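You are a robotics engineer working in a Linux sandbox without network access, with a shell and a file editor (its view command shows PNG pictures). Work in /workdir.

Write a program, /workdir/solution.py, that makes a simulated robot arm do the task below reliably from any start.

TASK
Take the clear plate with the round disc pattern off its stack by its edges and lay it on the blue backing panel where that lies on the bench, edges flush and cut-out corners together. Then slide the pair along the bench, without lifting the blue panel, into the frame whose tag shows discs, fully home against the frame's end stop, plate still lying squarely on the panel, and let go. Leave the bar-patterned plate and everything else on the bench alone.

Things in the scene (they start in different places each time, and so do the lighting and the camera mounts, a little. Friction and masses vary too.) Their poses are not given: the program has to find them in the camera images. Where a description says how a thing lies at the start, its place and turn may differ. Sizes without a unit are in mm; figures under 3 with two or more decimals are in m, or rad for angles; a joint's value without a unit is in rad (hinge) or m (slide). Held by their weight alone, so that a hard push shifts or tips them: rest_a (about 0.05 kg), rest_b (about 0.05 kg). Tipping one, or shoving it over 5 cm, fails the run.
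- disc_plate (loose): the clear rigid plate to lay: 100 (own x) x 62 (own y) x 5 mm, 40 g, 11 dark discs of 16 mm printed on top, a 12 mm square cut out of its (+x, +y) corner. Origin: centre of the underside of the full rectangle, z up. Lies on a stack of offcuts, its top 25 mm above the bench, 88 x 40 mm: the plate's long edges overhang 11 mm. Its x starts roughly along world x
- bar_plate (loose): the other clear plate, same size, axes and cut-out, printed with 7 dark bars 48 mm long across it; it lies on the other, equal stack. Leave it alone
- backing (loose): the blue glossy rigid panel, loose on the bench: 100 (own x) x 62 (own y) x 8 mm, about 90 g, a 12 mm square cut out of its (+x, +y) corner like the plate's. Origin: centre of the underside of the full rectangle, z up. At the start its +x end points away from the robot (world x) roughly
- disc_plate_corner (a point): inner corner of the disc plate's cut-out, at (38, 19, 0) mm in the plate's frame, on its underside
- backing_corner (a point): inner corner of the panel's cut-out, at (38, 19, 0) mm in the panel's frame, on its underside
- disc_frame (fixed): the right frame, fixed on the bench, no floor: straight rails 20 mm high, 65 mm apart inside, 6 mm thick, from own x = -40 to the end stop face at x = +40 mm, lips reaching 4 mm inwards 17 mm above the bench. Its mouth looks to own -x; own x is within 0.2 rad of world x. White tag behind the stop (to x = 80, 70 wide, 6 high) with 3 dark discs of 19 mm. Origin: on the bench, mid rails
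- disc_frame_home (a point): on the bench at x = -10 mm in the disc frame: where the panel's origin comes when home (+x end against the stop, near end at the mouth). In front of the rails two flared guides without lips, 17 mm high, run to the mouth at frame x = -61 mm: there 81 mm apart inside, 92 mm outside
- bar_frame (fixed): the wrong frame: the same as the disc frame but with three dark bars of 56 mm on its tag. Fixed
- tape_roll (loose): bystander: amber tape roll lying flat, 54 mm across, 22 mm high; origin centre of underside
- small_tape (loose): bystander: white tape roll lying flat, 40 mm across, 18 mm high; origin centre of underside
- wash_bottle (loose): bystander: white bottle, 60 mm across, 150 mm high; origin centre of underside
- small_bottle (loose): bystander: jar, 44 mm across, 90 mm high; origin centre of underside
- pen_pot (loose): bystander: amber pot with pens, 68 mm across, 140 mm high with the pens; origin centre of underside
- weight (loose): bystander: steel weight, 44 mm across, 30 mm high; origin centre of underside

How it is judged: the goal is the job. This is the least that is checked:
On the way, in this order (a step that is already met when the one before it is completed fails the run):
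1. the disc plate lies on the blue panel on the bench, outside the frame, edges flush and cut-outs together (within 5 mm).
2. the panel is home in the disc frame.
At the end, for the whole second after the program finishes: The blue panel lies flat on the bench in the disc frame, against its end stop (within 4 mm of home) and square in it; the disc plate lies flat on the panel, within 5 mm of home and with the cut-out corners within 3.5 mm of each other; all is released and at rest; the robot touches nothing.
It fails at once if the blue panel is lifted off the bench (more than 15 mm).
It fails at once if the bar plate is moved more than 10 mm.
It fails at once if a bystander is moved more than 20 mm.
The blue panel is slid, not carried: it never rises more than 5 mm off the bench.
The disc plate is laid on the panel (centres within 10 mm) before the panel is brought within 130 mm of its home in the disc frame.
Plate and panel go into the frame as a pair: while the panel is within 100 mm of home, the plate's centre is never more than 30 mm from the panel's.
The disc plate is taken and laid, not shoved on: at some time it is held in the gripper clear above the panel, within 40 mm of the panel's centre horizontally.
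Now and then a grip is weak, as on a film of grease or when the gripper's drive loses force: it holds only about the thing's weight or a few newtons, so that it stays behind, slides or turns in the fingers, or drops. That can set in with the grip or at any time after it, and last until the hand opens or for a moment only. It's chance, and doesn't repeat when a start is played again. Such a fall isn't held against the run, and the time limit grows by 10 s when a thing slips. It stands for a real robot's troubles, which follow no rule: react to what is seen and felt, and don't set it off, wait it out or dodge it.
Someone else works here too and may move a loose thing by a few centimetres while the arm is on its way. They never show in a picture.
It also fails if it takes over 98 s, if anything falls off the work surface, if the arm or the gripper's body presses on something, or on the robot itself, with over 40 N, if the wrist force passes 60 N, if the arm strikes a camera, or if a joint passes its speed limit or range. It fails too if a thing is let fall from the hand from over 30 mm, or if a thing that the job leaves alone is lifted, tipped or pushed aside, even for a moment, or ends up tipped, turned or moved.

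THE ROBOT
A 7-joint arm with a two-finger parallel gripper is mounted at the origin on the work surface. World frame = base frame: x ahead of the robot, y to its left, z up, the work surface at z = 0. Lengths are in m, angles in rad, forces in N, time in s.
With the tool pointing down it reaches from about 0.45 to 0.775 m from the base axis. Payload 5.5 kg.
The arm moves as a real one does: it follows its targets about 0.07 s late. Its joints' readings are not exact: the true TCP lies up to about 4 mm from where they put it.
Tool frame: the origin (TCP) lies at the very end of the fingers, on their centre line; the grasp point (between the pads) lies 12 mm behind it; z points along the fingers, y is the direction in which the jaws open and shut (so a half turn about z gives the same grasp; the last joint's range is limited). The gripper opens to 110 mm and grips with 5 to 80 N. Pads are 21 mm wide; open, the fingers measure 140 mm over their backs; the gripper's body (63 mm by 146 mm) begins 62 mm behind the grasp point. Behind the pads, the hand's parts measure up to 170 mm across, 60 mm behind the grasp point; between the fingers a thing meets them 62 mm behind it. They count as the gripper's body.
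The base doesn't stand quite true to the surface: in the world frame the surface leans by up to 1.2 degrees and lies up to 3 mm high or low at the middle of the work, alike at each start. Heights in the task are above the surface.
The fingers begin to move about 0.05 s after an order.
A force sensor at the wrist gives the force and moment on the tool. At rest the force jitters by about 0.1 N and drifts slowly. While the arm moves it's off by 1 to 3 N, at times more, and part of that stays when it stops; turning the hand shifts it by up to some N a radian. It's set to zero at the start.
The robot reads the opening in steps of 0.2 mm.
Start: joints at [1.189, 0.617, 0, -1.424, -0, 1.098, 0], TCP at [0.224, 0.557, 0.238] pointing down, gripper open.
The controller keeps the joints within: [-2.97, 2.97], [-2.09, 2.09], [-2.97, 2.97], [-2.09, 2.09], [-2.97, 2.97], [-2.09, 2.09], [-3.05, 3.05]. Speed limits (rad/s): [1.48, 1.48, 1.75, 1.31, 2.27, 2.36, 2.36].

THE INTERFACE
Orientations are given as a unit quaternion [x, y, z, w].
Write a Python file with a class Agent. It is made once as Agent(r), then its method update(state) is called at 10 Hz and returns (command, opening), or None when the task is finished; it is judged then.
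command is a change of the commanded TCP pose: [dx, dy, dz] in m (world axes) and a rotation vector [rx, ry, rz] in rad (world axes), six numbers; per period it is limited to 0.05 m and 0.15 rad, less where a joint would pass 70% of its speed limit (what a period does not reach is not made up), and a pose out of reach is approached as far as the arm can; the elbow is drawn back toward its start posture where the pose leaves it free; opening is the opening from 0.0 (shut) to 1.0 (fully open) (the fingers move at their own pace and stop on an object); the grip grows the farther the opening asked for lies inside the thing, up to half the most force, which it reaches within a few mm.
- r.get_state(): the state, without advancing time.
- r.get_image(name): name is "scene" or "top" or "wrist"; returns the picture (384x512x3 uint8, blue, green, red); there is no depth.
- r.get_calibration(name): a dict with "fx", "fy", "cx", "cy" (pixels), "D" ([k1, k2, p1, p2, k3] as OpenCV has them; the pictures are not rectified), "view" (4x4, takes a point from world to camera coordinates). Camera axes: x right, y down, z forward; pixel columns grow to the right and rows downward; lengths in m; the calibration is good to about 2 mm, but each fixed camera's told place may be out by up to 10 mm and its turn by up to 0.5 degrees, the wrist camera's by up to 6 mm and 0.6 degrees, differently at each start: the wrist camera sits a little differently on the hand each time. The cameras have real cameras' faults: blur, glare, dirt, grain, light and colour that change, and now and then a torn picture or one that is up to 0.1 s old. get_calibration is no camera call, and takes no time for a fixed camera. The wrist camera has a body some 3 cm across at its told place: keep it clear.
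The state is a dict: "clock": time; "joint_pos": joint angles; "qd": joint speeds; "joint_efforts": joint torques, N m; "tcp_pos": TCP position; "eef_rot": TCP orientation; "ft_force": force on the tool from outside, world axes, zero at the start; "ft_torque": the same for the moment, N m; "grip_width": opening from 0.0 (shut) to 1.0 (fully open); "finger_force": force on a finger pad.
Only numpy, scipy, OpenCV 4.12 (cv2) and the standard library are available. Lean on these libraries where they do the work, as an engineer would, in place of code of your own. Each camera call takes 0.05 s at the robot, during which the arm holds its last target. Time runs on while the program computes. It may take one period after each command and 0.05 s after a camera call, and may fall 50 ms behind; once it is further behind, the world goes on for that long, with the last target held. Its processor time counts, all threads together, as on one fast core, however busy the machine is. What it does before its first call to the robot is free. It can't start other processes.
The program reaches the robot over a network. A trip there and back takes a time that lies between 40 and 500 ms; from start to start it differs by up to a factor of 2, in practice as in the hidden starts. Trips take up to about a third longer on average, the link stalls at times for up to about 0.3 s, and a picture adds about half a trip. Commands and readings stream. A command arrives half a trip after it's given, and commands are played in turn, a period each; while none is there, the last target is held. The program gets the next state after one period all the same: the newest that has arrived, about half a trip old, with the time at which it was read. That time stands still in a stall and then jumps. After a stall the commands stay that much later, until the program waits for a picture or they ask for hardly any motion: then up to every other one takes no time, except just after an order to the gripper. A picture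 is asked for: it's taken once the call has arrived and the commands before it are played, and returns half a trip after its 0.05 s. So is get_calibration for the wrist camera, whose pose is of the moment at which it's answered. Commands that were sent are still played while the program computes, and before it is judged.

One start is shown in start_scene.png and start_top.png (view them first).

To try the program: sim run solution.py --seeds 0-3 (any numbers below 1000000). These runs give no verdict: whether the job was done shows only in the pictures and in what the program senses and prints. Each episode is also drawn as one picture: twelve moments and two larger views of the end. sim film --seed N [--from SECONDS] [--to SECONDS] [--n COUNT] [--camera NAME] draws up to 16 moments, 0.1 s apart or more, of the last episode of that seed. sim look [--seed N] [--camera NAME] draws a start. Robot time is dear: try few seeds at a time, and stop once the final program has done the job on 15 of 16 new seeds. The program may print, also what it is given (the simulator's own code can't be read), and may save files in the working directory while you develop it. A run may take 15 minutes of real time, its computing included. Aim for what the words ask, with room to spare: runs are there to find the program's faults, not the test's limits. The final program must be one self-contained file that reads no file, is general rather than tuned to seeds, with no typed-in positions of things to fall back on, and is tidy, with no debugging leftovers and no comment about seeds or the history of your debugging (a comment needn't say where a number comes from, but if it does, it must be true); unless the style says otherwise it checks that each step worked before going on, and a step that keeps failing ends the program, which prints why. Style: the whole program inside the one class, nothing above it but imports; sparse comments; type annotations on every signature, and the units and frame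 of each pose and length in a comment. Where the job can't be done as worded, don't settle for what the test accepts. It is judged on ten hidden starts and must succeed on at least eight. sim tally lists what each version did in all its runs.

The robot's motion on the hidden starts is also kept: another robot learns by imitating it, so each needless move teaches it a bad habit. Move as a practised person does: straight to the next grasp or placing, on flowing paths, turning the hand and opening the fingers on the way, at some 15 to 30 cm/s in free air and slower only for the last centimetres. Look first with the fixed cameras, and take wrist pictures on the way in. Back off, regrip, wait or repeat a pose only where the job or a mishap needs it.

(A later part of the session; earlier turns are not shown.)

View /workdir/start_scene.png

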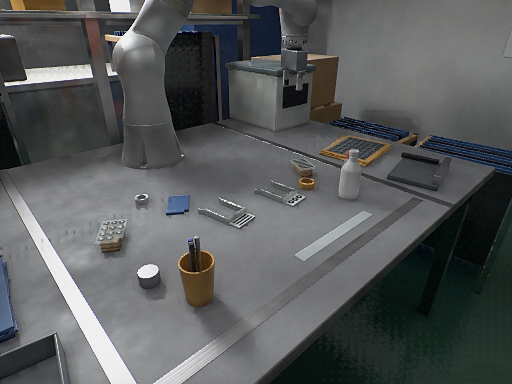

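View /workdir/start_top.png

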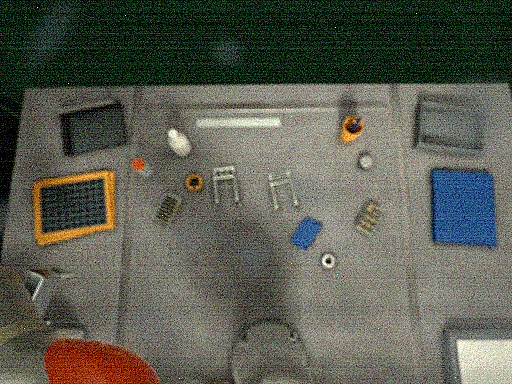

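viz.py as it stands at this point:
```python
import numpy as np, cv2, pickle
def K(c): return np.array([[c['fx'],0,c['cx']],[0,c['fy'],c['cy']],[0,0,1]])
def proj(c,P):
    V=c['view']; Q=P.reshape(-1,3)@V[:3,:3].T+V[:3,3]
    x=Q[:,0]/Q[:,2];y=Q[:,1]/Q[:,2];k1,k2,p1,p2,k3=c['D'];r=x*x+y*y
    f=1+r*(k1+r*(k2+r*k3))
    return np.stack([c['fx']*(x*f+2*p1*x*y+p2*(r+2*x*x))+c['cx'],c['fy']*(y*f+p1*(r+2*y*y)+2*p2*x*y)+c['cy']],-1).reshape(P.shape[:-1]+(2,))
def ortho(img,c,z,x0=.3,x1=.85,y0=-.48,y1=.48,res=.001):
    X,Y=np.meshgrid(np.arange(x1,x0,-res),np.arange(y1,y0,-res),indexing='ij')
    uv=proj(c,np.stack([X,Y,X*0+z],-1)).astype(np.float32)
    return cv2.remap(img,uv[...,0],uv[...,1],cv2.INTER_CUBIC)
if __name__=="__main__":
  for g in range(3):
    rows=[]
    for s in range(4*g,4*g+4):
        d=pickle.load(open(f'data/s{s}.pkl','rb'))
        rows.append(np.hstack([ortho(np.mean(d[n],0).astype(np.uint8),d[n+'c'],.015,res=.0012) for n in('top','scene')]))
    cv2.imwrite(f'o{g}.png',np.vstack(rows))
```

```bash
cd /workdir; cat > solution.py <<'E'
from __future__ import annotations

from itertools import permutations, product
from typing import Any, Callable, Generator, NamedTuple, Optional, Sequence

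import cv2
import numpy as np
from scipy.interpolate import BPoly, interp1d
from scipy.optimize import least_squares
from scipy.spatial import cKDTree
from scipy.spatial.transform import Rotation


class Agent:
    """Lays the disc plate on the blue panel and slides the pair home into the disc frame.

    Lengths are in m, angles in rad, forces in N. A pose is a 4x4 matrix in the world frame
    unless noted; a place is (x, y, yaw) on the bench, in the world frame. The hand's own frame
    has its origin at the TCP, z pointing up the fingers and x towards the wrist camera, so
    that its axes are those of the thing it holds.
    """

    class Failure(Exception):
        pass

    class Shot(NamedTuple):
        image: np.ndarray  # white-balanced BGR, float
        hand: np.ndarray  # hand pose, world frame
        width: float  # opening, m

    Steps = Generator[tuple[np.ndarray, float], None, Any]

    PERIOD = 0.1  # s
    TRIES = 4
    TOOL = np.diag([-1.0, 1.0, -1.0, 1.0])  # tool frame in the hand frame

    # Plate and panel: m, own frame
    WIDTH, HALF_LENGTH, PLATE_TOP, PANEL_TOP, STACK_TOP = 0.062, 0.050, 0.005, 0.008, 0.025
    OUTLINE = np.array([(-50, -31), (50, -31), (50, 19), (38, 19), (38, 31), (-50, 31)]) / 1e3
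    DOTS = np.array([(x, y, 5.5) for x in (-36, -12, 12, 32) for y in (-18.5, 0, 18.5)][:-1]) / 1e3
    # Frame: m, own frame; RAIL and GUIDE are the top faces on the +y side
    HOME, MOUTH, THROAT = -0.010, -0.061, -0.040
    RAIL = np.array([(-40, 28.5), (40, 28.5), (40, 38.5), (-40, 38.5)]) / 1e3
    GUIDE = np.array([(-61, 40.5), (-40, 32.5), (-38, 38), (-59, 46)]) / 1e3
    # Hand: m, hand frame; openings in m
    FULL_OPEN, PAD, FINGER = 0.110, 0.0105, 0.015
    TRAVEL_OPEN, STRADDLE, LOOSE, LIGHT_GRIP, FIRM_GRIP, PUSH_OPEN = 0.086, 0.074, 0.068, 0.061, 0.056, 0.028
    PAIR_GRIP = -0.015  # m along the panel's x: where the pair is held
    TIP_HEIGHT = 0.004  # m above the bench: fingertips while sliding and pushing
    MIN_REACH = 0.415  # m from the base axis
    # Area searched with the fixed cameras: centre and half sizes in m, world frame
    AREA, AREA_HALF, CELL = (0.56, 0.0), (0.32, 0.52), 0.002

    def __init__(self, r: Any) -> None:
        self.r = r
        self.art = self._draw_templates()
        self.state = r.get_state()
        self.hand = self._measured()  # commanded hand pose, world frame
        self.width = self.FULL_OPEN  # commanded opening, m
        # Bench height (m, world frame) at the middle of the area, its slopes in x and y, and their covariance
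        self.bench = np.array([0.0, 0.0, 0.010])
        self.bench_cov = np.diag([0.005, 0.004, 0.004]) ** 2
        self.steps = self._job()

    def update(self, state: dict) -> Optional[tuple[np.ndarray, float]]:
        self.state = state
        try:
            return next(self.steps, None)
        except self.Failure as why:
            print(f"Stopped: {why}")
            return None

    # ------------------------------------------------------------------ the job

    def _job(self) -> Steps:
        self._survey()
        yield from self._reach_stack()
        yield from self._retry(self._lay_plate, "the plate could not be laid flush on the panel")
        yield from self._retry(self._slide_pair, "the pair could not be slid into the frame's mouth")
        yield from self._retry(self._push_home, "the pair could not be pushed home")
        print("Done: the pair is home.")

    def _retry(self, step: Callable[[], Steps], why: str) -> Steps:
        """Runs a step until it reports no trouble."""
        for _ in range(self.TRIES):
            trouble = yield from step()
            if not trouble:
                return
            print(f"{self.state['clock']:.1f} s: {trouble}")
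        raise self.Failure(why)

    def _reach_stack(self) -> Steps:
        """Swings round the base to just above the plate, where the wrist camera is calibrated."""
        goal = self._on_bench(self._place(self.plate), 0.060)
        polar = np.array([(np.hypot(*p[:2]), np.arctan2(p[1], p[0]), p[2]) for p in (self.hand[:3, 3], goal[:3, 3])])
        above = np.r_[polar[1, :2], 0.8 * polar[0, 2]]
        radius, angle, z = self._bezier([polar[0], above, polar[1]]).T
        self.width = self.TRAVEL_OPEN
        yield from self._follow(np.c_[radius * np.cos(angle), radius * np.sin(angle), z], self._turn(goal), 0.30)
        self.shot = yield from self._look()
        self._calibrate([self.first_shot, self.shot])

    def _lay_plate(self) -> Steps:
        yield from self._seek_plate()
        yield from self._grasp_plate()
        if not self._holding():
            yield from self._let_go()
            return "the fingers missed the plate"

        hover = self._on_bench(self._place(self.panel), self.PANEL_TOP + 0.028)
        carry = max(self.hand[2, 3] + 0.030, hover[2, 3] + 0.025)
        via = [np.r_[self.hand[:2, 3], carry]] * 2 + [np.r_[hover[:2, 3], carry]]
        yield from self._move(hover, 0.25, via, stop=lambda: not self._holding())
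        held = (yield from self._see_held_plate()) if self._holding() else None
        if held is None:
            self.plate = self._on_bench(self._place(self._measured()), 0.0)
            yield from self._let_go()
            return "the plate slipped from the fingers"
        yield from self._seek_panel(held)
        touched = yield from self._set_down(held)

        self.plate = self.panel @ self._shift(z=self.PANEL_TOP)
        if not touched:
            yield from self._let_go()
            return "the plate was not felt to land on the panel"
        yield from self._grip_pair()
        self.shot = yield from self._look()
        if self._see_pair() and self._mismatch() < 0.0025:
            return None
        yield from self._let_go()
        return "the plate does not lie flush"

    def _seek_plate(self) -> Steps:
        """Finds the plate in the newest picture or, failing that, from higher up."""
        places = [self._place(self.plate), self._place(self.plate), *map(self._place, self.stacks)]
        plate = self._find_plate(self.shot, self.plate)
        while plate is None or plate[2, 3] > self.shot.hand[2, 3] + 0.02 or self.shot.hand[2, 3] > 0.10:
            if plate is not None:
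                hover = self._on_bench(self._place(plate), self._height(plate) + 0.040)
                yield from self._move(hover, 0.25, [np.r_[hover[:2, 3], self.hand[2, 3]]])
            elif places:
                view = self._on_bench(places.pop(0), 0.130 + 0.015 * len(places))
                yield from self._move(view, 0.25, [np.r_[self.hand[:2, 3], view[2, 3]]])
            else:
                raise self.Failure("the disc plate is not to be seen")
            self.shot = yield from self._look()
            plate = self._find_plate(self.shot, self.plate if plate is None else plate)
        self.plate = plate
        if not self.offsets:
            self.offsets.append(plate[:2, 3] - self.stacks[0][:2, 3])
            if np.linalg.norm(self.offsets[0]) > 0.1:
                self.offsets[0] = plate[:2, 3] - self.stacks[1][:2, 3]
            if abs(self._height(plate) - self.STACK_TOP) < 0.008:
                self._note_bench(plate, self.STACK_TOP, 0.0008)

    def _grasp_plate(self) -> Steps:
        """Takes the plate across its middle, fingertips just short of its underside."""
        plate = self.plate
        if self._tilt(plate) < 0.05:
            plate = self._on_bench(self._place(plate), max(self._height(plate), 0.001))
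        grasp = plate @ self._shift(z=0.0005)
        grasp[2, 3] += max(0.0, 0.0015 - min(self._height(grasp @ self._shift(x, y)) for x, y in self._tips()))
        above = (grasp @ self._shift(z=0.028))[:3, 3]
        self.width = self.STRADDLE
        yield from self._move(grasp, 0.15, [above, above])
        yield from self._close(self.FIRM_GRIP)

    def _see_held_plate(self) -> Steps:
        """Returns the plate's pose in the hand frame, None if it is not there."""
        for _ in range(3):
            self.shot = yield from self._look()
            plate = self._find_plate(self.shot, self.shot.hand)
            if plate is not None and self._holding():
                return np.linalg.inv(self.shot.hand) @ plate
        return None

    def _seek_panel(self, held: np.ndarray) -> Steps:
        """Finds the panel under the held plate (pose in the hand frame), coming closer if it was moved."""
        expected = self.panel[:2, 3]
        for attempt in range(self.TRIES + 1):
            plate = self.shot.hand @ held
            rough = self._spot_panel(self.shot)
            panel = self._fit_panel(self.shot, rough, plate)
            if panel is not None and np.linalg.norm(panel[:2, 3] - self.hand[:2, 3]) < 0.06:
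                self.panel = panel
                self._note_bench(panel, 0.0, 0.001)
                if len(self.offsets) == 1:
                    self._shift_survey(panel[:2, 3] - expected)
                return
            yield from self._move(self._on_bench(self._place(rough), 0.045 + 0.01 * attempt), 0.15)
            self.shot = yield from self._look()
        raise self.Failure("the blue panel is not to be seen")

    def _set_down(self, held: np.ndarray) -> Steps:
        """Lowers the plate (pose in the hand frame) onto the panel; True once it is felt there."""
        if self._tilt(held) < 0.04:
            held = self._pose(self._place(held), held[2, 3])
        goal = self._on_bench(self._place(self.panel), self.PANEL_TOP) @ np.linalg.inv(held)
        tips = min(self._height(goal @ self._shift(x, y)) for x, y in self._tips(self.WIDTH)) - self.PANEL_TOP
        goal[2, 3] += 0.0012 - min(tips, 0.0)
        rest = self.state["ft_force"]
        above = goal[:3, 3] + (0, 0, 0.015)
        yield from self._move(goal, 0.15, [above, above])
        touched = yield from self._creep(np.array([0, 0, -1.0]), 0.004 - min(tips, 0.0), rest)
        if touched and tips > -0.0003:
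            self._note_bench(self.hand @ held, self.PANEL_TOP, 0.0004)
        return touched

    def _grip_pair(self) -> Steps:
        """Closes lightly on plate and panel together, which also squares their long edges."""
        grip = self._on_bench(self._place(self.panel), self.TIP_HEIGHT) @ self._shift(self.PAIR_GRIP)
        far = self.hand[2, 3] - grip[2, 3] > 0.012
        self.width = self.STRADDLE if far else self.LOOSE
        yield from self._hold(1)
        yield from self._move(grip, 0.12, [np.r_[grip[:2, 3], self.hand[2, 3]]] * (2 if far else 1))
        self.width = self.LIGHT_GRIP
        yield from self._hold(2)

    def _slide_pair(self) -> Steps:
        if self.width != self.LIGHT_GRIP:
            yield from self._seek_pair()
            yield from self._grip_pair()
            yield from self._close(self.LIGHT_GRIP)
            self.panel = self._on_bench(self._place(self.hand @ self._shift(-self.PAIR_GRIP)), 0.0)

        # Slide up to the mouth, measure frame and pair there, and go on between the guides.
        route = self._plan_slide()
        near = self._clearance(route, self._walls(self.frame)) < 0.008
        near &= self._in_frame(route)[:, 0] > self.MOUTH - self.HALF_LENGTH - 0.005
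        near &= np.abs(self._in_frame(route)[:, 1]) < 0.04
        near[-1] = True
        trouble = yield from self._slide(route[:max(np.argmax(near), 2)], 0.20)
        trouble = trouble or (yield from self._see_mouth())
        trouble = trouble or (yield from self._slide(self._plan_slide(), 0.08))
        if trouble:
            yield from self._let_go()
        return trouble

    def _slide(self, route: np.ndarray, speed: float) -> Steps:
        """Takes the gripped pair through a row of places at a speed in m/s."""
        grip = np.linalg.inv(self._on_bench(self._place(self.panel), 0.0)) @ self.hand
        grip[2, 3] = self.TIP_HEIGHT
        poses = np.array([self._on_bench(place, 0.0) @ grip for place in route])
        poses[:, 2, 3] += (self.hand[2, 3] - poses[0, 2, 3]) * np.linspace(1, 0, len(poses))
        rest = self.state["ft_force"]
        stopped = yield from self._follow(poses[:, :3, 3], Rotation.from_matrix(poses[:, :3, :3]), speed,
                                          lambda: not self._holding() or self._load(rest) > 30)
        self.panel = self._on_bench(self._place(self.hand @ np.linalg.inv(grip)), 0.0)
        return "the pair slipped or met something on the way" if stopped else None

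    def _see_mouth(self) -> Steps:
        for _ in range(3):
            self.shot = yield from self._look()
            frame = self._fit_frame(self.shot, 0.012)
            if frame is not None and self._see_pair():
                self.frame = frame
                grip = np.linalg.inv(self.panel) @ self.hand
                return "the pair slid in the fingers" if abs(grip[0, 3] - self.PAIR_GRIP) > 0.012 else None
        return "frame and pair are not seen at the mouth"

    def _seek_pair(self) -> Steps:
        for attempt in range(self.TRIES):
            self.panel = self._spot_panel(self.shot)
            if self._see_pair():
                return
            yield from self._move(self._on_bench(self._place(self.panel), 0.055 + 0.01 * attempt), 0.15)
            self.shot = yield from self._look()
        raise self.Failure("the plate is not to be seen on the panel")

    def _push_home(self) -> Steps:
        """Pushes plate and panel together by their near ends, since the fingers do not fit the frame."""
        def pusher(x: float, height: float = self.TIP_HEIGHT) -> np.ndarray:
            # Hand pose with the fingers against the near end of a pair centred at x (m, frame's frame)
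            return self._on_bench(self._place(self.frame @ self._shift(x - self.HALF_LENGTH - self.PAD)), height)

        centre, side, _ = self._in_frame(self._place(self.panel)[None])[0]
        behind = pusher(centre - self._mismatch() - 0.004) @ self._shift(y=side)
        if self.width == self.LIGHT_GRIP:
            self.width = self.LOOSE
            yield from self._hold(1)
            yield from self._move(behind, 0.15)
            self.width = self.PUSH_OPEN
            yield from self._hold(3)
        else:
            yield from self._move(behind, 0.12, [np.r_[behind[:2, 3], self.hand[2, 3]]] * 2)

        rest = self.state["ft_force"]
        jammed = yield from self._move(pusher(self.HOME - 0.003), 0.08, stop=lambda: self._load(rest) > 15)
        touched = False
        if not jammed:
            self.shot = yield from self._look()
            frame = self._fit_frame(self.shot, 0.003)
            self.frame = self.frame if frame is None else frame
            rest = self.state["ft_force"]
            left = (np.linalg.inv(self.hand) @ pusher(self.HOME))[0, 3]
            if left > 0.0015:
                yield from self._move(self.hand @ self._shift(left - 0.001), 0.03)
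            touched = yield from self._creep(self.frame[:3, 0], 0.004, rest)

        clear = self.hand @ self._shift(-0.008, z=0.050)
        yield from self._move(clear, 0.15, [(self.hand @ self._shift(-0.008))[:3, 3]])
        self.panel = self._on_bench(self._place(clear @ self._shift(0.008 + self.PAD + self.HALF_LENGTH)), 0.0)
        for _ in range(3):
            self.shot = yield from self._look()
            plate = self._find_plate(self.shot, self.panel @ self._shift(z=self.PANEL_TOP))
            if plate is not None:
                self.plate = plate
                miss = np.linalg.norm(self._in_frame(self._place(plate)[None])[0, :2] - (self.HOME, 0))
                if touched and miss < 0.003:
                    return None
                self.panel = self._on_bench(self._place(plate), 0.0)
                return f"the pair is {miss * 1e3:.1f} mm from home; end stop felt: {touched}"
        raise self.Failure("the plate is not to be seen in the frame")

    def _let_go(self) -> Steps:
        """After a mishap: opens, rises and takes a new picture."""
        low = self._height(self.hand) < 0.02
        self.width = self.LOOSE if low else self.TRAVEL_OPEN
        yield from self._hold(2)
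        view = self._on_bench(self._place(self._measured()), 0.065 if low else 0.090)
        yield from self._move(view, 0.20, [np.r_[self.hand[:2, 3], view[2, 3]]])
        self.width = self.TRAVEL_OPEN
        self.shot = yield from self._look()

    # ------------------------------------------------------------------ motion

    def _command(self, hand: np.ndarray) -> tuple[np.ndarray, float]:
        turn = Rotation.from_matrix(hand[:3, :3] @ self.hand[:3, :3].T).as_rotvec()
        step = np.r_[hand[:3, 3] - self.hand[:3, 3], turn]
        self.hand = hand
        return step, self.width / self.FULL_OPEN

    def _hold(self, periods: int) -> Steps:
        for _ in range(periods):
            yield self._command(self.hand)

    def _close(self, width: float) -> Steps:
        self.width = width
        for _ in range(12):
            yield self._command(self.hand)
            if self._opening() < self.WIDTH + 0.0006 and self.state["finger_force"] > 1.0:
                return

    def _move(self, goal: np.ndarray, speed: float, via: Sequence[np.ndarray] = (),
              stop: Optional[Callable[[], bool]] = None) -> Steps:
        """Moves on a curve drawn towards the via points (m, world frame); True if stopped early."""
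        points = self._bezier([self.hand[:3, 3], *via, goal[:3, 3]])
        return (yield from self._follow(points, self._turn(goal), speed, stop))

    def _turn(self, goal: np.ndarray) -> Rotation:
        """Hand orientations along a move, done turning before its last stretch."""
        start = Rotation.from_matrix(self.hand[:3, :3])
        share = np.minimum(np.linspace(0, 1.3, 100), 1.0)[:, None]
        turn = (Rotation.from_matrix(goal[:3, :3]) * start.inv()).as_rotvec()
        return Rotation.from_rotvec(share ** 2 * (3 - 2 * share) * turn) * start

    @staticmethod
    def _bezier(controls: Sequence[np.ndarray], count: int = 100) -> np.ndarray:
        return BPoly(np.array(controls)[:, None], [0, 1])(np.linspace(0, 1, count))

    def _follow(self, points: np.ndarray, turns: Rotation, speed: float,
                stop: Optional[Callable[[], bool]] = None) -> Steps:
        """Runs through hand positions (m, world frame) and orientations at up to speed (m/s)."""
        accel, turn_rate, elbow_rate = 0.6, 0.9, 0.8  # m/s^2, rad/s, rad/s
        turned = (turns * turns[0].inv()).as_rotvec()
        legs = np.diff(np.c_[points, 0.1 * turned], axis=0)
        length = np.linalg.norm(legs, axis=1) + 1e-9
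        # Elbow angle from the shoulder-to-wrist distance, for links of 0.42 and 0.40 m
        reach = np.linalg.norm(points + (0, 0, -0.076), axis=1)
        elbow = np.arccos(np.clip((reach ** 2 - 0.3364) / 0.336, -1, 1))
        least = np.max([length / speed, np.linalg.norm(legs[:, 3:], axis=1) / (0.1 * turn_rate),
                        np.abs(np.diff(elbow)) / elbow_rate], axis=0)
        bend = np.linalg.norm(np.diff(legs / length[:, None], axis=0), axis=1) / length[1:] + 1e-9
        v = np.r_[0, np.minimum((length / least)[1:], np.sqrt(1.5 * accel / bend)), 0]
        for i in range(len(length)):
            v[i + 1] = min(v[i + 1], np.sqrt(v[i] ** 2 + 2 * accel * length[i]))
        for i in reversed(range(len(length))):
            v[i] = min(v[i], np.sqrt(v[i + 1] ** 2 + 2 * 0.7 * accel * length[i]))
        times = np.r_[0, np.cumsum(2 * length / (v[1:] + v[:-1] + 1e-6))]
        ticks = np.linspace(0, times[-1], int(np.ceil(times[-1] / self.PERIOD)) + 1)[1:]
        for row in interp1d(times, np.c_[points, turned], axis=0)(ticks):
            if stop and stop():
                return True
            hand = self._shift(*row[:3])
            hand[:3, :3] = (Rotation.from_rotvec(row[3:]) * turns[0]).as_matrix()
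            yield self._command(hand)
        return False

    def _creep(self, direction: np.ndarray, limit: float, rest: np.ndarray) -> Steps:
        """Advances along a world direction by at most limit (m) until it is resisted; True if so.

        The arm is stiff and its readings are late, so the target is never let far ahead of the last reading.
        """
        start, sent = self.hand, 0.0
        for _ in range(60):
            done = (self.state["tcp_pos"] - start[:3, 3]) @ direction
            if done > -0.003 and (rest - self.state["ft_force"]) @ direction > 4.0:
                yield self._command(self._shift(*(done - 0.0001) * direction) @ start)
                return True
            if done > limit:
                break
            sent = max(sent, min(sent + 0.0003, done + 0.0005))
            yield self._command(self._shift(*sent * direction) @ start)
        return False

    def _measured(self) -> np.ndarray:
        tool = self._shift(*self.state["tcp_pos"])
        tool[:3, :3] = Rotation.from_quat(self.state["eef_rot"]).as_matrix()
        return tool @ self.TOOL

    def _opening(self) -> float:
        return self.state["grip_width"] * self.FULL_OPEN

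    def _holding(self) -> bool:
        return self.WIDTH - 0.0007 < self._opening() < self.WIDTH + 0.004

    def _load(self, rest: np.ndarray) -> float:
        return float(np.linalg.norm(self.state["ft_force"] - rest))

    def _tips(self, width: float = STRADDLE) -> list[tuple[float, float]]:
        """Outer corners of the fingertips, m, hand frame."""
        return list(product((-self.PAD, self.PAD), (-width / 2 - self.FINGER, width / 2 + self.FINGER)))

    # ------------------------------------------------------------------ poses and the bench

    @staticmethod
    def _shift(x: float = 0.0, y: float = 0.0, z: float = 0.0) -> np.ndarray:
        pose = np.eye(4)
        pose[:3, 3] = x, y, z
        return pose

    def _pose(self, place: Sequence[float], z: float = 0.0) -> np.ndarray:
        pose = self._shift(place[0], place[1], z)
        c, s = np.cos(place[2]), np.sin(place[2])
        pose[:2, :2] = (c, -s), (s, c)
        return pose

    @staticmethod
    def _place(pose: np.ndarray) -> np.ndarray:
        return np.array([pose[0, 3], pose[1, 3], np.arctan2(pose[1, 0], pose[0, 0])])

    @staticmethod
    def _tilt(pose: np.ndarray) -> float:
        return float(np.arccos(np.clip(pose[2, 2], -1, 1)))

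    @staticmethod
    def _apply(pose: np.ndarray, points: np.ndarray) -> np.ndarray:
        return points @ pose[:3, :3].T + pose[:3, 3]

    def _on_bench(self, place: Sequence[float], height: float) -> np.ndarray:
        """Pose parallel to the bench at a place, height (m) above it."""
        pose = self._pose(place)
        pose[:3, :3] = Rotation.from_rotvec([self.bench[2], -self.bench[1], 0]).as_matrix() @ pose[:3, :3]
        pose[2, 3] = height - self._height(pose)
        return pose

    def _height(self, pose: np.ndarray) -> float:
        return pose[2, 3] - self.bench @ np.r_[1, pose[:2, 3] - self.AREA]

    def _note_bench(self, pose: np.ndarray, height: float, sigma: float) -> None:
        """Kalman update of the bench plane from a pose known to lie height +- sigma (m) above it."""
        row = np.r_[1, pose[:2, 3] - self.AREA]
        gain = self.bench_cov @ row / (row @ self.bench_cov @ row + sigma ** 2)
        self.bench = self.bench + gain * (self._height(pose) - height)
        self.bench_cov = self.bench_cov - np.outer(gain, row @ self.bench_cov)

    def _in_frame(self, places: np.ndarray) -> np.ndarray:
        """Places expressed in the disc frame's frame."""
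        origin = self._place(self.frame)
        return np.c_[(places[:, :2] - origin[:2]) @ self._pose(origin)[:2, :2], places[:, 2] - origin[2]]

    def _mismatch(self) -> float:
        """Distance (m) between the cut-out corners of plate and panel, seen from above."""
        corner = np.r_[self.OUTLINE[3], 0]
        return float(np.linalg.norm((self._apply(self.plate, corner) - self._apply(self.panel, corner))[:2]))

    # ------------------------------------------------------------------ planning the slide

    def _walls(self, frame: np.ndarray) -> np.ndarray:
        """A frame's footprint as circles (x, y, radius), m, world frame."""
        side = np.r_[np.linspace((-0.058, 0.0425), (-0.039, 0.0355), 5), np.linspace((-0.03, 0.0355), (0.08, 0.0355), 12)]
        centres = np.r_[side, side * (1, -1), np.linspace((0.077, -0.024), (0.077, 0.024), 3)]
        return np.c_[centres @ frame[:2, :2].T + frame[:2, 3], np.full(len(centres), 0.003)]

    def _clearance(self, places: np.ndarray, circles: np.ndarray, each: bool = False) -> np.ndarray:
        """Gap (m) between the gripped pair at each place and the nearest circle, or each circle."""
        local = (circles[:, 0] + 1j * circles[:, 1] - (places[:, 0] + 1j * places[:, 1])[:, None]) * np.exp(-1j * places[:, 2:])
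        gaps = []
        for centre, half_x, half_y in ((0, self.HALF_LENGTH, self.WIDTH / 2), (self.PAIR_GRIP, self.PAD, self.WIDTH / 2 + self.FINGER)):
            dx, dy = np.abs(local.real - centre) - half_x, np.abs(local.imag) - half_y
            gaps.append(np.hypot(np.maximum(dx, 0), np.maximum(dy, 0)) + np.minimum(np.maximum(dx, dy), 0))
        gap = np.minimum(*gaps) - circles[:, 2]
        return gap if each else gap.min(axis=1)

    def _plan_slide(self) -> np.ndarray:
        """Places from where the pair is to where it is let go, its far end between the guides."""
        def on_axis(x: float) -> np.ndarray:
            return self._place(self.frame @ self._shift(x))

        # Go deeper than the throat only if the fingers need the room behind the pair.
        deepest = self.MOUTH - self.PAD - self.PAIR_GRIP - 0.004
        for depth in np.linspace(self.THROAT - self.HALF_LENGTH - 0.002, deepest, 9):
            behind = on_axis(depth - self.HALF_LENGTH - self.PAD - 0.004 - self.PAIR_GRIP)
            if self._clearance(on_axis(depth - 2 * self.PAD - 0.004)[None], self.obstacles)[0] > 0.008 \
                    and np.hypot(*behind[:2]) + self.PAIR_GRIP > self.MIN_REACH:
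                break
        start, goal = self._place(self.panel), on_axis(depth)
        span = np.linalg.norm(goal[:2] - start[:2])
        lead = on_axis(depth - min(0.5 * span, 0.06))
        plain = np.array([start, (2 * start + lead) / 3, (start + 2 * lead) / 3, lead, (lead + goal) / 2, goal])
        basis = self._bezier(np.eye(len(plain)), 40)
        circles = np.r_[self.obstacles, self._walls(self.frame)]
        circles = circles[self._clearance(basis @ plain, circles, each=True).min(axis=0) < 0.12]
        scale = np.array([1, 1, 0.05])  # m per unit of a place

        def cost(bends: np.ndarray) -> np.ndarray:
            change = np.pad(bends.reshape(-1, 3), ((1, 1), (0, 0)))
            places = basis @ (plain + change / scale)
            gap = self._clearance(places, circles)
            local = self._in_frame(places)
            # Keep well clear, except between the guides, where there is no such room.
            wanted = np.interp(np.hypot(local[:, 0] - depth, local[:, 1]), (0, 0.025, 0.06), (0.001, 0.008, 0.016))
            reach = np.hypot(*(places[:, :2] + (self.PAIR_GRIP, 0)).T)
            return np.r_[0.3 * bends, 0.3 * np.diff(change, axis=0).ravel(), 3 * np.maximum(wanted - gap, 0),
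                         20 * np.maximum(wanted / 4 - gap, 0), 10 * np.maximum(self.MIN_REACH - reach, 0)]

        best = None
        for back in (0.0, 0.08, 0.16):
            fit = least_squares(cost, np.tile((-back, 0, 0), 4), x_scale=0.01, max_nfev=25, ftol=1e-3)
            best = fit if best is None or fit.cost < best.cost else best
            route = self._bezier(plain + np.pad(best.x.reshape(-1, 3), ((1, 1), (0, 0))) / scale)
            if self._clearance(route, circles).min() > 0.001:
                break
        if self._clearance(route, circles).min() < -0.008:
            raise self.Failure("there is no free way along the bench to the frame")
        return route

    # ------------------------------------------------------------------ fixed cameras

    def _draw_templates(self) -> dict[str, np.ndarray]:
        """Top views of the things: 0.5 mm a pixel, origin in the middle, x to the right and y down."""
        x, y = np.meshgrid(*[np.arange(-200, 201) * 0.0005] * 2)

        def box(cx: float, length: float, width: float) -> np.ndarray:
            return 1.0 * ((np.abs(x - cx) <= length / 2) & (np.abs(y) <= width / 2))

        def disc(diameter: float, cx: float = 0.0, cy: float = 0.0) -> np.ndarray:
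            return 1.0 * (np.hypot(x - cx, y - cy) <= diameter / 2)

        def shape(corners: np.ndarray) -> np.ndarray:
            return cv2.fillPoly(np.zeros_like(x), [np.rint(corners / 0.0005 + 200).astype(np.int32)], 1.0)

        sides = shape(self.RAIL) + 0.5 * shape(self.GUIDE)
        tag = box(0.063, 0.034, 0.070)
        art = {
            "panel": shape(self.OUTLINE),
            "stack": box(0, 0.088, 0.040),
            "disc_plate": 0.3 * shape(self.OUTLINE) + sum(1.5 * disc(0.0064, *p[:2]) - disc(0.016, *p[:2]) for p in self.DOTS),
            "bar_plate": 0.3 * shape(self.OUTLINE) - sum(box(cx, 0.006, 0.048) for cx in np.arange(7) * 0.012 - 0.042),
            "frame": sides + sides[::-1] + box(0.043, 0.006, 0.077) + 0.5 * tag,
            "disc_tag": 0.5 * tag - sum(disc(0.019, 0.063, cy) - disc(0.0076, 0.063, cy) for cy in (-0.0215, 0, 0.0215)),
            "bar_tag": 0.5 * tag - sum(box(cx, 0.005, 0.056) for cx in (0.053, 0.063, 0.073)),
            "small_tape": disc(0.040) - 2 * disc(0.020),
            "tape_roll": disc(0.054) - disc(0.028),
            "weight": disc(0.044),
        }
        return {name: cv2.GaussianBlur(picture.astype(np.float32), (0, 0), 2) for name, picture in art.items()}

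    def _picture(self, name: str) -> np.ndarray:
        image = self.r.get_image(name)
        smooth = cv2.medianBlur(image, 3)
        image = np.where(cv2.absdiff(image, smooth) > (25 if name == "wrist" else 70), smooth, image).astype(np.float32)
        sample = image[::6, ::6].reshape(-1, 3) + 1
        return image * np.median(sample[:, 1:2] / sample, axis=0).astype(np.float32)

    @staticmethod
    def _intrinsics(camera: dict) -> tuple[np.ndarray, np.ndarray]:
        matrix = np.array([[camera["fx"], 0, camera["cx"]], [0, camera["fy"], camera["cy"]], [0, 0, 1]])
        return matrix, np.asarray(camera["D"], float)

    def _rectify(self, image: np.ndarray, camera: dict, view: np.ndarray, half: Sequence[float]) -> np.ndarray:
        """Top view of the plane z = 0 of the frame that view takes to the camera, half (m) to each side."""
        nx, ny = (round(h / self.CELL) for h in half)
        homography = view[:3, [0, 1, 3]] @ (self.CELL * np.array([[1, 0, -nx], [0, 1, -ny], [0, 0, 1 / self.CELL]]))
        maps = cv2.initUndistortRectifyMap(*self._intrinsics(camera), np.linalg.inv(homography), np.eye(3),
                                           (2 * nx + 1, 2 * ny + 1), cv2.CV_32FC1)
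        return cv2.remap(image, *maps, cv2.INTER_CUBIC, borderMode=cv2.BORDER_REPLICATE)

    def _match(self, view: np.ndarray, name: str, yaws: np.ndarray, detail: float, floor: float) -> np.ndarray:
        """Likeness to a template for each yaw and cell, from details finer than detail (m) and stronger than floor."""
        def band(picture: np.ndarray) -> np.ndarray:
            return cv2.GaussianBlur(picture, (0, 0), 0.6) - cv2.GaussianBlur(picture, (0, 0), detail / self.CELL)

        view = band(view)
        view /= np.sqrt(cv2.blur(view ** 2, (31, 31)) + floor ** 2)
        scores = []
        for yaw in yaws:
            warp = cv2.getRotationMatrix2D((200, 200), -np.degrees(yaw), 0.0005 / self.CELL) - [[0, 0, 150], [0, 0, 150]]
            template = band(cv2.warpAffine(self.art[name], warp, (101, 101)))
            scores.append(cv2.filter2D(view, -1, template / (40 * np.linalg.norm(template)), borderType=cv2.BORDER_CONSTANT))
        return np.array(scores)

    def _peak(self, scores: np.ndarray, yaws: np.ndarray, centre: Sequence[float]) -> np.ndarray:
        """The place of the best score, between cells; centre is the view's (m, world frame)."""
        best = np.array(np.unravel_index(scores.argmax(), scores.shape))
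        index = best.astype(float)
        for axis, step in enumerate(np.eye(3, dtype=int)):
            if 0 < best[axis] < scores.shape[axis] - 1:
                a, b, c = (scores[tuple(best + k * step)] for k in (-1, 0, 1))
                index[axis] += 0.5 * (c - a) / (2 * b - a - c + 1e-9)
        xy = (index[:0:-1] - np.array(scores.shape[:0:-1]) // 2) * self.CELL + centre
        return np.r_[xy, np.interp(index[0], np.arange(len(yaws)), yaws)]

    @staticmethod
    def _blueness(image: np.ndarray) -> np.ndarray:
        return (image[..., 0] - image[..., 2]) / (image[..., 0] + image[..., 2] + 20)

    def _survey(self) -> None:
        """Finds everything roughly: the top camera gives places, both cameras tell the patterns apart."""
        cameras = {name: self.r.get_calibration(name) for name in ("top", "scene", "wrist")}
        images = {"top": (self._picture("top") + self._picture("top")) / 2, "scene": self._picture("scene")}
        self.first_shot = self.Shot(self._picture("wrist"), self.hand, self._opening())
        self.wrist = cameras["wrist"]
        self.mount = np.linalg.inv(self.wrist["view"] @ self.hand)  # camera pose, hand frame
        cells = np.meshgrid(*(c + np.arange(-round(h / self.CELL), round(h / self.CELL) + 1) * self.CELL
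                              for c, h in zip(self.AREA, self.AREA_HALF)))

        def view(name: str, height: float) -> np.ndarray:
            plane = self._on_bench((*self.AREA, 0), height)
            return np.maximum(self._rectify(images[name], cameras[name], cameras[name]["view"] @ plane, self.AREA_HALF), 0)

        def light(name: str, height: float) -> np.ndarray:
            return np.log(view(name, height).mean(axis=2) + 20)

        def roughly(scores: np.ndarray, size: int) -> np.ndarray:
            return np.array([cv2.dilate(s, np.ones((size, size), np.uint8)) for s in scores])

        def near(place: np.ndarray, radius: float) -> np.ndarray:
            return np.hypot(cells[0] - place[0], cells[1] - place[1]) < radius

        def tell_apart(discs: np.ndarray, bars: np.ndarray, yaws: np.ndarray, free: np.ndarray) -> list[np.ndarray]:
            either = np.maximum(discs, bars) * free
            first = self._peak(either, yaws, self.AREA)
            second = self._peak(either * ~near(first, 0.09), yaws, self.AREA)
            lean = [discs[:, near(p, 0.015)].max() - bars[:, near(p, 0.015)].max() for p in (first, second)]
            return [first, second] if lean[0] > lean[1] else [second, first]

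        yaws = np.linspace(-0.9, 0.9, 17)
        panel = self._peak(self._match(self._blueness(view("top", self.PANEL_TOP)), "panel", yaws[::2], 0.02, 0.2), yaws[::2], self.AREA)
        free = ~near(panel, 0.05)

        turns = np.linspace(-0.25, 0.25, 11)
        shape = self._match(light("top", 0.018), "frame", turns, 0.008, 0.03)
        top, scene = light("top", 0.006), light("scene", 0.006)
        tags = [roughly(self._match(top, name, turns[1::4], 0.005, 0.03), 3).max(axis=0)
                + roughly(self._match(scene, name, turns[1::4], 0.005, 0.05), 29).max(axis=0) for name in ("disc_tag", "bar_tag")]
        frames = tell_apart(shape + 0.5 * tags[0], shape + 0.5 * tags[1], turns, free)
        frames = [self._peak(shape * near(place, 0.015), turns, self.AREA) for place in frames]
        for place in frames:
            free &= ~near(place, 0.06) & ~near(self._place(self._pose(place) @ self._shift(0.06)), 0.05)

        height = self.STACK_TOP + self.PLATE_TOP
        warmth = -self._blueness(view("top", height))
        wood = self._match(warmth, "stack", yaws, 0.015, 0.03)
        top, scene = light("top", height), light("scene", height)
        patterns = [0.5 * wood + self._match(top, name, yaws, 0.005, 0.03) + roughly(self._match(scene, name, yaws, 0.005, 0.05), 29)
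                    for name in ("disc_plate", "bar_plate")]
        stacks = tell_apart(*patterns, yaws, free)
        for place in stacks:
            free &= ~near(place, 0.05)

        circles = [self._walls(self._pose(frames[1]))]
        for place in stacks:
            centres = self._apply(self._pose(place), np.array([(x, 0, 0) for x in (-0.025, 0, 0.025)]))
            circles.append(np.c_[centres[:, :2], np.full(3, 0.036)])
        for name, radius, picture, floor in (("tape_roll", 0.027, warmth, 0.2), ("small_tape", 0.020, light("top", 0.018), 0.1),
                                             ("weight", 0.022, top, 0.1)):
            place = self._peak(self._match(picture, name, np.zeros(1), 0.01, floor) * free, np.zeros(1), self.AREA)
            circles.append([(*place[:2], radius)])
            free &= ~near(place, 0.04)

        self.obstacles = np.concatenate(circles)  # (x, y, radius), m, world frame
        self.stacks = [self._on_bench(place, self.STACK_TOP) for place in stacks]
        self.plate, self.panel, self.frame = self.stacks[0], self._on_bench(panel, 0.0), self._on_bench(frames[0], 0.0)
        self.offsets: list[np.ndarray] = []  # wrist camera's fix less the top camera's, m, world frame

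    def _shift_survey(self, offset: np.ndarray) -> None:
        """Takes the top camera's error out of the survey, given its miss (m, world frame) at the panel."""
        self.offsets.append(offset)
        if np.linalg.norm(offset - self.offsets[0]) > 0.010:  # plate or panel has been moved
            offset = min(self.offsets, key=np.linalg.norm)
        if np.linalg.norm(offset) < 0.022:
            self.obstacles[:, :2] += offset
            self.frame = self._shift(*offset) @ self.frame

    # ------------------------------------------------------------------ wrist camera

    def _look(self) -> Steps:
        """Takes a wrist picture once the arm has come to rest."""
        yield from self._hold(1)
        image = self._picture("wrist")
        self.state = self.r.get_state()
        return self.Shot(image, self.hand, max(self._opening(), self.width))

    def _view(self, shot: Shot) -> np.ndarray:
        return np.linalg.inv(shot.hand @ self.mount)

    def _project(self, view: np.ndarray, points: np.ndarray) -> np.ndarray:
        """Pixels of points (m) in the frame that view takes to the wrist camera."""
        seen = self._apply(view, points.reshape(-1, 3))
        pixels = cv2.projectPoints(seen, np.zeros(3), np.zeros(3), *self._intrinsics(self.wrist))[0]
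        return pixels.reshape(*points.shape[:-1], 2)

    def _open_view(self, shot: Shot, plate: Optional[np.ndarray] = None) -> np.ndarray:
        """Mask of the pixels not hidden by the hand or by the print of a plate (pose in the world frame)."""
        hidden = np.zeros(shot.image.shape[:2], np.uint8)
        boxes = [product((-self.PAD, self.PAD), (s * shot.width / 2, s * (shot.width / 2 + self.FINGER)), (0, 0.06)) for s in (-1, 1)]
        boxes.append(product((0.0, 0.0335), (-0.06, 0.06), (0.074, 0.085)))
        parts = [self._project(np.linalg.inv(self.mount), np.array(list(box))) for box in boxes]
        hidden[int(parts[-1][:, 1].min()):] = 1
        if plate is not None:
            angle = np.linspace(0, 2 * np.pi, 16)
            parts += list(self._project(self._view(shot) @ plate, self.DOTS[:, None] + 0.008 * np.c_[np.cos(angle), np.sin(angle), 0 * angle]))
        for part in parts:
            cv2.fillConvexPoly(hidden, cv2.convexHull(np.rint(part).astype(np.int32)), 1)
        hidden[[0, -1]] = hidden[:, [0, -1]] = 1
        return cv2.dilate(hidden, np.ones((7, 7), np.uint8)) == 0

    @staticmethod
    def _edge_points(edges: Sequence, spacing: float) -> np.ndarray:
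        """Points every spacing (m) along edges, each paired with a second that gives the direction."""
        points = []
        for a, b in np.array(edges, float):
            count = max(int(np.linalg.norm(b - a) / spacing), 3)
            points += [(a + t * (b - a), a + (t + 0.01) * (b - a)) for t in np.arange(1, count) / count]
        return np.array(points)

    @staticmethod
    def _gradients(image: np.ndarray, mask: Optional[np.ndarray] = None) -> np.ndarray:
        """Structure tensor (xx, xy, yy) of the channels, relative to the brightness around."""
        smooth = cv2.GaussianBlur(image, (0, 0), 0.9)
        gx, gy = (cv2.Sobel(smooth, -1, *order, scale=1 / 8) for order in ((1, 0), (0, 1)))
        tensor = np.dstack([(gx * gx).sum(axis=2), (gx * gy).sum(axis=2), (gy * gy).sum(axis=2)])
        tensor /= (cv2.blur(image[..., 1], (41, 41))[..., None] + 20) ** 2
        return tensor if mask is None else tensor * mask[..., None]

    def _fit_edges(self, tensor: np.ndarray, pixels: Callable[[np.ndarray], np.ndarray],
                   sigma: Sequence[float], grid: Sequence[np.ndarray]) -> tuple[np.ndarray, np.ndarray]:
        """Parameters, of prior spread sigma, that lay projected edge points on the picture's edges.

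        The grid of starts is searched first. Also returns which points have an edge under them.
        """
        sigma = np.array(sigma)

        def linearise(params: np.ndarray) -> tuple[np.ndarray, np.ndarray, np.ndarray]:
            at = pixels(params)
            normal = (at[:, 1] - at[:, 0])[:, ::-1] * (1, -1)
            slopes = np.stack([(pixels(params + step)[:, 0] - at[:, 0]) / 1e-5 for step in 1e-5 * np.eye(len(params))], axis=2)
            return at[:, 0], normal / np.linalg.norm(normal, axis=1, keepdims=True), slopes

        def strength(at: np.ndarray, normal: np.ndarray) -> np.ndarray:
            xx, xy, yy = np.moveaxis(cv2.remap(tensor, at.astype(np.float32), None, cv2.INTER_LINEAR), 2, 0)
            nx, ny = normal.T.astype(np.float32)
            return np.sqrt(np.maximum(xx * nx ** 2 + 2 * xy * nx * ny + yy * ny ** 2, 0))

        starts = np.zeros((np.prod([len(axis) for axis in grid]), len(sigma)))
        starts[:, :len(grid)] = list(product(*grid))
        at, normal, slopes = linearise(0 * sigma)
        found = strength(at + (starts @ slopes.reshape(-1, len(sigma)).T).reshape(len(starts), -1, 2), normal)
        params = starts[(found / (found + 0.04)).sum(axis=1).argmax()]

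        for reach in (4, 3, 2):
            at, normal, slopes = linearise(params)
            offsets = np.arange(-reach, reach + 1)
            profile = strength(at + offsets[:, None, None] * normal, normal)
            k = profile[1:-1].argmax(axis=0) + 1
            a, b, c = (profile[k + d, np.arange(len(k))] for d in (-1, 0, 1))
            real = (b >= np.maximum(a, c)) & (np.minimum(a, c) > 0) & (b > 0.008)
            miss = offsets[k] + real * 0.5 * (c - a) / np.maximum(2 * b - a - c, 1e-9)
            rows = np.einsum("ni,nij->nj", normal, slopes)
            step = 0 * sigma
            for _ in range(5):
                weight = real * b / (b + 0.04) / (1 + ((miss - rows @ step) / (0.25 * reach)) ** 2)
                step = np.linalg.solve(rows.T * weight @ rows + np.diag(sigma ** -2), rows.T @ (weight * miss) - params / sigma ** 2)
            params = params + step
        return params, real & (np.abs(miss - rows @ step) < 1.0)

    def _calibrate(self, shots: list[Shot]) -> None:
        """Corrects the camera's pose on the hand from the edges of the fingers."""
        def mount(params: np.ndarray) -> np.ndarray:
            pose = self._shift(*params[:3]) @ self.mount
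            pose[:3, :3] = Rotation.from_rotvec(params[3:]).as_matrix() @ pose[:3, :3]
            return pose

        def fingers(width: float) -> np.ndarray:
            x, face, back = self.PAD, width / 2, width / 2 + self.FINGER
            edges = np.array([((x, face, 0), (-x, face, 0)), ((-x, face, 0), (-x, face, 0.024)), ((x, face, 0), (x, back, 0)),
                              ((x, back, 0), (x, back, 0.044)), ((x, face + 0.003, 0), (x, face + 0.003, 0.024))])
            return self._edge_points(np.r_[edges, edges * (1, -1, 1)], 0.002)

        def pixels(params: np.ndarray) -> np.ndarray:
            view = np.linalg.inv(mount(params))
            return np.concatenate([self._project(view, p) + (0, i * len(shots[0].image)) for i, p in enumerate(points)])

        points = [fingers(shot.width) for shot in shots]
        tensor = np.vstack([self._gradients(shot.image) for shot in shots])
        span = np.linspace(-0.007, 0.007, 15)
        params, seen = self._fit_edges(tensor, pixels, [0.004] * 3 + [0.004] * 3, [span] * 3)
        if seen.mean() < 0.3:
            raise self.Failure("the fingers are not seen, so the wrist camera cannot be calibrated")
        self.mount = mount(params)

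    def _find_dots(self, shot: Shot, mask: np.ndarray, radius: float) -> np.ndarray:
        """Pixels of bright dots of about radius (pixels) on a darker ground."""
        green = shot.image[..., 1]
        ring = np.hypot(*np.mgrid[-20:21, -20:21])
        ground = cv2.dilate(cv2.GaussianBlur(green, (0, 0), 0.3 * radius), np.uint8(np.abs(ring - 1.8 * radius) < 0.6))
        core = cv2.GaussianBlur(green, (0, 0), 0.5 * radius)
        lift = (core - ground) / (core + 20) * mask
        rows, cols = np.nonzero((lift == cv2.dilate(lift, np.ones((11, 11), np.uint8))) & (lift > 0.03))
        size = int(np.ceil(1.7 * radius))
        offsets = np.stack(np.mgrid[-size:size + 1, -size:size + 1][::-1], axis=2)
        inside = np.linalg.norm(offsets, axis=2) <= 1.7 * radius
        dots = []
        for i in np.argsort(-lift[rows, cols])[:24]:
            dot = np.array([cols[i], rows[i]], float)
            low, high = ground[rows[i], cols[i]], core[rows[i], cols[i]]
            for _ in range(2):
                patch = cv2.getRectSubPix(green, inside.shape, tuple(dot))
                weight = np.clip((patch - low) / (high - low) * 2 - 0.5, 1e-9, 1) * inside
                dot += np.tensordot(weight, offsets, 2) / weight.sum()
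            dots.append(dot)
        return np.array(dots)

    def _find_plate(self, shot: Shot, expected: np.ndarray) -> Optional[np.ndarray]:
        """The disc plate's pose anywhere in the picture, from the bright centres of its discs."""
        view, mask = self._view(shot), self._open_view(shot)
        depth = (self.mount[2, 3] + shot.hand[2, 3] - expected[2, 3] - self.PLATE_TOP) * 1.1
        dots = self._find_dots(shot, mask, 0.0032 * self.wrist["fx"] / depth)
        if len(dots) < 8:
            return None

        # Try each dot with two of its neighbours as the middle of the pattern, and count the dots that agree.
        tree = cKDTree(dots)
        triples = np.array([(a, *pair) for a, others in enumerate(tree.query(dots, 6)[1]) for pair in permutations(others[1:], 2)])
        axes = dots[triples[:, 1:]] - dots[triples[:, :1]]
        lattice = (self.DOTS - self.DOTS[7])[:, :2] / (-0.024, 0.0185)
        guess = dots[triples[:, :1]] + lattice @ axes
        distance, nearest = tree.query(guess)
        hits = distance < 0.3 * np.linalg.norm(axes, axis=2).min(axis=1, keepdims=True)
        cols, rows = np.clip(guess, 0, np.array(mask.shape[::-1]) - 1).astype(int).transpose(2, 0, 1)
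        score = hits.sum(axis=1) - (~hits & mask[rows, cols]).sum(axis=1) + 0.1 * np.sign(axes[:, 0, 1])
        for k in np.argsort(-score * (np.linalg.det(axes) > 0))[:4]:
            if score[k] < 6.5 or hits[k].sum() < 8 or np.linalg.det(axes[k]) <= 0:
                break
            model, seen = self.DOTS[hits[k]], dots[nearest[k, hits[k]]]
            _, turn, shift = cv2.solvePnP(model, seen, *self._intrinsics(self.wrist))
            pose = self._shift(*shift.ravel())
            pose[:3, :3] = cv2.Rodrigues(turn)[0]
            if np.linalg.norm(self._project(pose, model) - seen, axis=1).max() < 1.0:
                return np.linalg.inv(view) @ pose
        return None

    def _spot_panel(self, shot: Shot) -> np.ndarray:
        """The panel's rough pose, from its colour, within some centimetres of where it was."""
        place = self._place(self.panel)
        plane = self._on_bench((*place[:2], 0), self.PANEL_TOP)
        blue = cv2.GaussianBlur(self._blueness(shot.image) * self._open_view(shot), (0, 0), 2)
        yaws = place[2] + np.linspace(-0.6, 0.6, 13)
        scores = self._match(self._rectify(blue, self.wrist, self._view(shot) @ plane, (0.15, 0.15)), "panel", yaws, 0.02, 0.3)
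        return self._on_bench(self._peak(scores, yaws, place[:2]), 0.0)

    def _fit_body(self, shot: Shot, tensor: np.ndarray, pose: np.ndarray, points: np.ndarray,
                  span: float, sigma_z: float) -> tuple[np.ndarray, np.ndarray]:
        """Refines the pose of a thing lying on the bench, out by up to span (m), from its edge points (m, own frame)."""
        view = self._view(shot) @ pose
        shifts = np.arange(-span, span + 1e-6, 0.001)
        params, seen = self._fit_edges(tensor, lambda p: self._project(view @ self._pose(p[:3], p[3]), points),
                                       (span, span, 0.03, sigma_z), (shifts, shifts, np.linspace(-5, 5, 7) * min(span, 0.012)))
        return pose @ self._pose(params[:3], params[3]), seen

    def _fit_panel(self, shot: Shot, rough: np.ndarray, plate: np.ndarray) -> Optional[np.ndarray]:
        """The panel's pose from its outline, seen past and through the plate."""
        eye = np.linalg.inv(self._view(shot) @ rough)[:2, 3]
        edges = []
        for a, b in zip(self.OUTLINE, np.roll(self.OUTLINE, -1, axis=0)):
            z = 0.0 if np.linalg.det([b - a, eye - a]) < 0 else self.PANEL_TOP  # a side facing the camera shows
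            edges.append(((*a, z), (*b, z)))
        points, mask = self._edge_points(edges, 0.002), self._open_view(shot, plate)
        blue = shot.image[..., 0] - shot.image[..., 2]
        tensor = self._gradients(np.dstack([blue, shot.image[..., 1], 0 * blue]), mask)
        pose, seen = self._fit_body(shot, tensor, rough, points, 0.010, max(np.sqrt(self.bench_cov[0, 0]), 0.001))
        across = np.abs(points[:, 1, 1] - points[:, 0, 1]) > 1e-9
        sides = [(seen & ~across & (s * points[:, 0, 1] > 0)).sum() for s in (-1, 1)]
        return pose if min(sides) >= 8 and (seen & across).sum() >= 15 else None

    def _see_pair(self) -> bool:
        """Measures plate and panel in the newest picture; True if the plate lies on the panel."""
        plate = self._find_plate(self.shot, self.panel @ self._shift(z=self.PANEL_TOP))
        if plate is None:
            return False
        self.plate = plate
        panel = self._fit_panel(self.shot, self._on_bench(self._place(plate), 0.0), plate)
        if panel is None:
            return False
        self.panel = panel
        return self._tilt(plate) < 0.06 and abs(self._height(plate) - self.PANEL_TOP) < 0.003

    def _fit_frame(self, shot: Shot, span: float) -> Optional[np.ndarray]:
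        """The disc frame's pose, out by up to span (m), from the tops of its rails and guides."""
        rail, guide = np.c_[self.RAIL, np.full(4, 0.020)], np.c_[self.GUIDE, np.full(4, 0.017)]
        edges = np.array([rail[[0, 1]], rail[[2, 3]], rail[[3, 0]], guide[[0, 1]], guide[[2, 3]], guide[[3, 0]]])
        points = self._edge_points(np.r_[edges, edges * (1, -1, 1)], 0.0012)
        rough = self._on_bench(self._place(self.frame), 0.0)
        pose, seen = self._fit_body(shot, self._gradients(shot.image, self._open_view(shot)), rough, points, span, 0.001)
        return pose if min((seen & (s * points[:, 0, 1] > 0)).sum() for s in (-1, 1)) >= 20 else None
E
cat > off.py <<'E'
import pickle,numpy as np,cv2,time,sys,glob
from solution import Agent
from viz import proj
np.set_printoptions(precision=3,suppress=True,linewidth=200)
class Fake:
    def __init__(s,d): s.d=d;s.i={}
    def get_state(s): return s.d['st']
    def get_calibration(s,n): return s.d[n+'c']
    def get_image(s,n):
        if n not in s.d: return np.zeros((384,512,3),np.uint8)
        s.i[n]=s.i.get(n,-1)+1; return s.d[n][s.i[n]%len(s.d[n])]
def draw(a,d):
    from viz import ortho
    I=ortho(d['top'][0],d['topc'],.015,x0=.25,x1=.88,y0=-.5,y1=.5,res=.002).copy()
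    px=lambda p:(int(round((.5-p[1])/.002)),int(round((.88-p[0])/.002)))
    for c in a.obstacles: cv2.circle(I,px(c),max(1,int(c[2]/.002)),(0,0,255),1)
    for c in a._walls(a.frame): cv2.circle(I,px(c),1,(0,255,0),1)
    def out(T,col): cv2.polylines(I,[np.array([px(p) for p in a._apply(T,np.c_[a.OUTLINE,np.zeros(6)])])],True,col,1)
    out(a.plate,(0,255,0));out(a.panel,(0,255,255))
    t=time.process_time()
    try:
        r=a._plan_slide();print(' plan',round(time.process_time()-t,2),'gap',a._clearance(r,a.obstacles).min().round(4),a._clearance(r,a._walls(a.frame)).min().round(4),end='')
        for p in r[11::11]: out(a._pose(p),(255,255,0))
    except Exception as e: print(e,end='')
    print()
    return I
if __name__=="__main__":
  cv2.setNumThreads(1);o=[]
  for s in sys.argv[1:]:
    d=pickle.load(open(f'data/s{s}.pkl','rb'));a=Agent(Fake(d));t=time.process_time();a._survey();print(s,round(time.process_time()-t,2),a._place(a.frame),end='')
    o.append(draw(a,d));cv2.putText(o[-1],s,(5,20),0,.7,(255,255,255),2)
  while len(o)%4:o.append(0*o[0])
  cv2.imwrite('o0.png',np.vstack([np.hstack(o[i:i+4]) for i in range(0,len(o),4)]))
E
OMP_NUM_THREADS=1 python3 off.py $(seq 0 11)
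```

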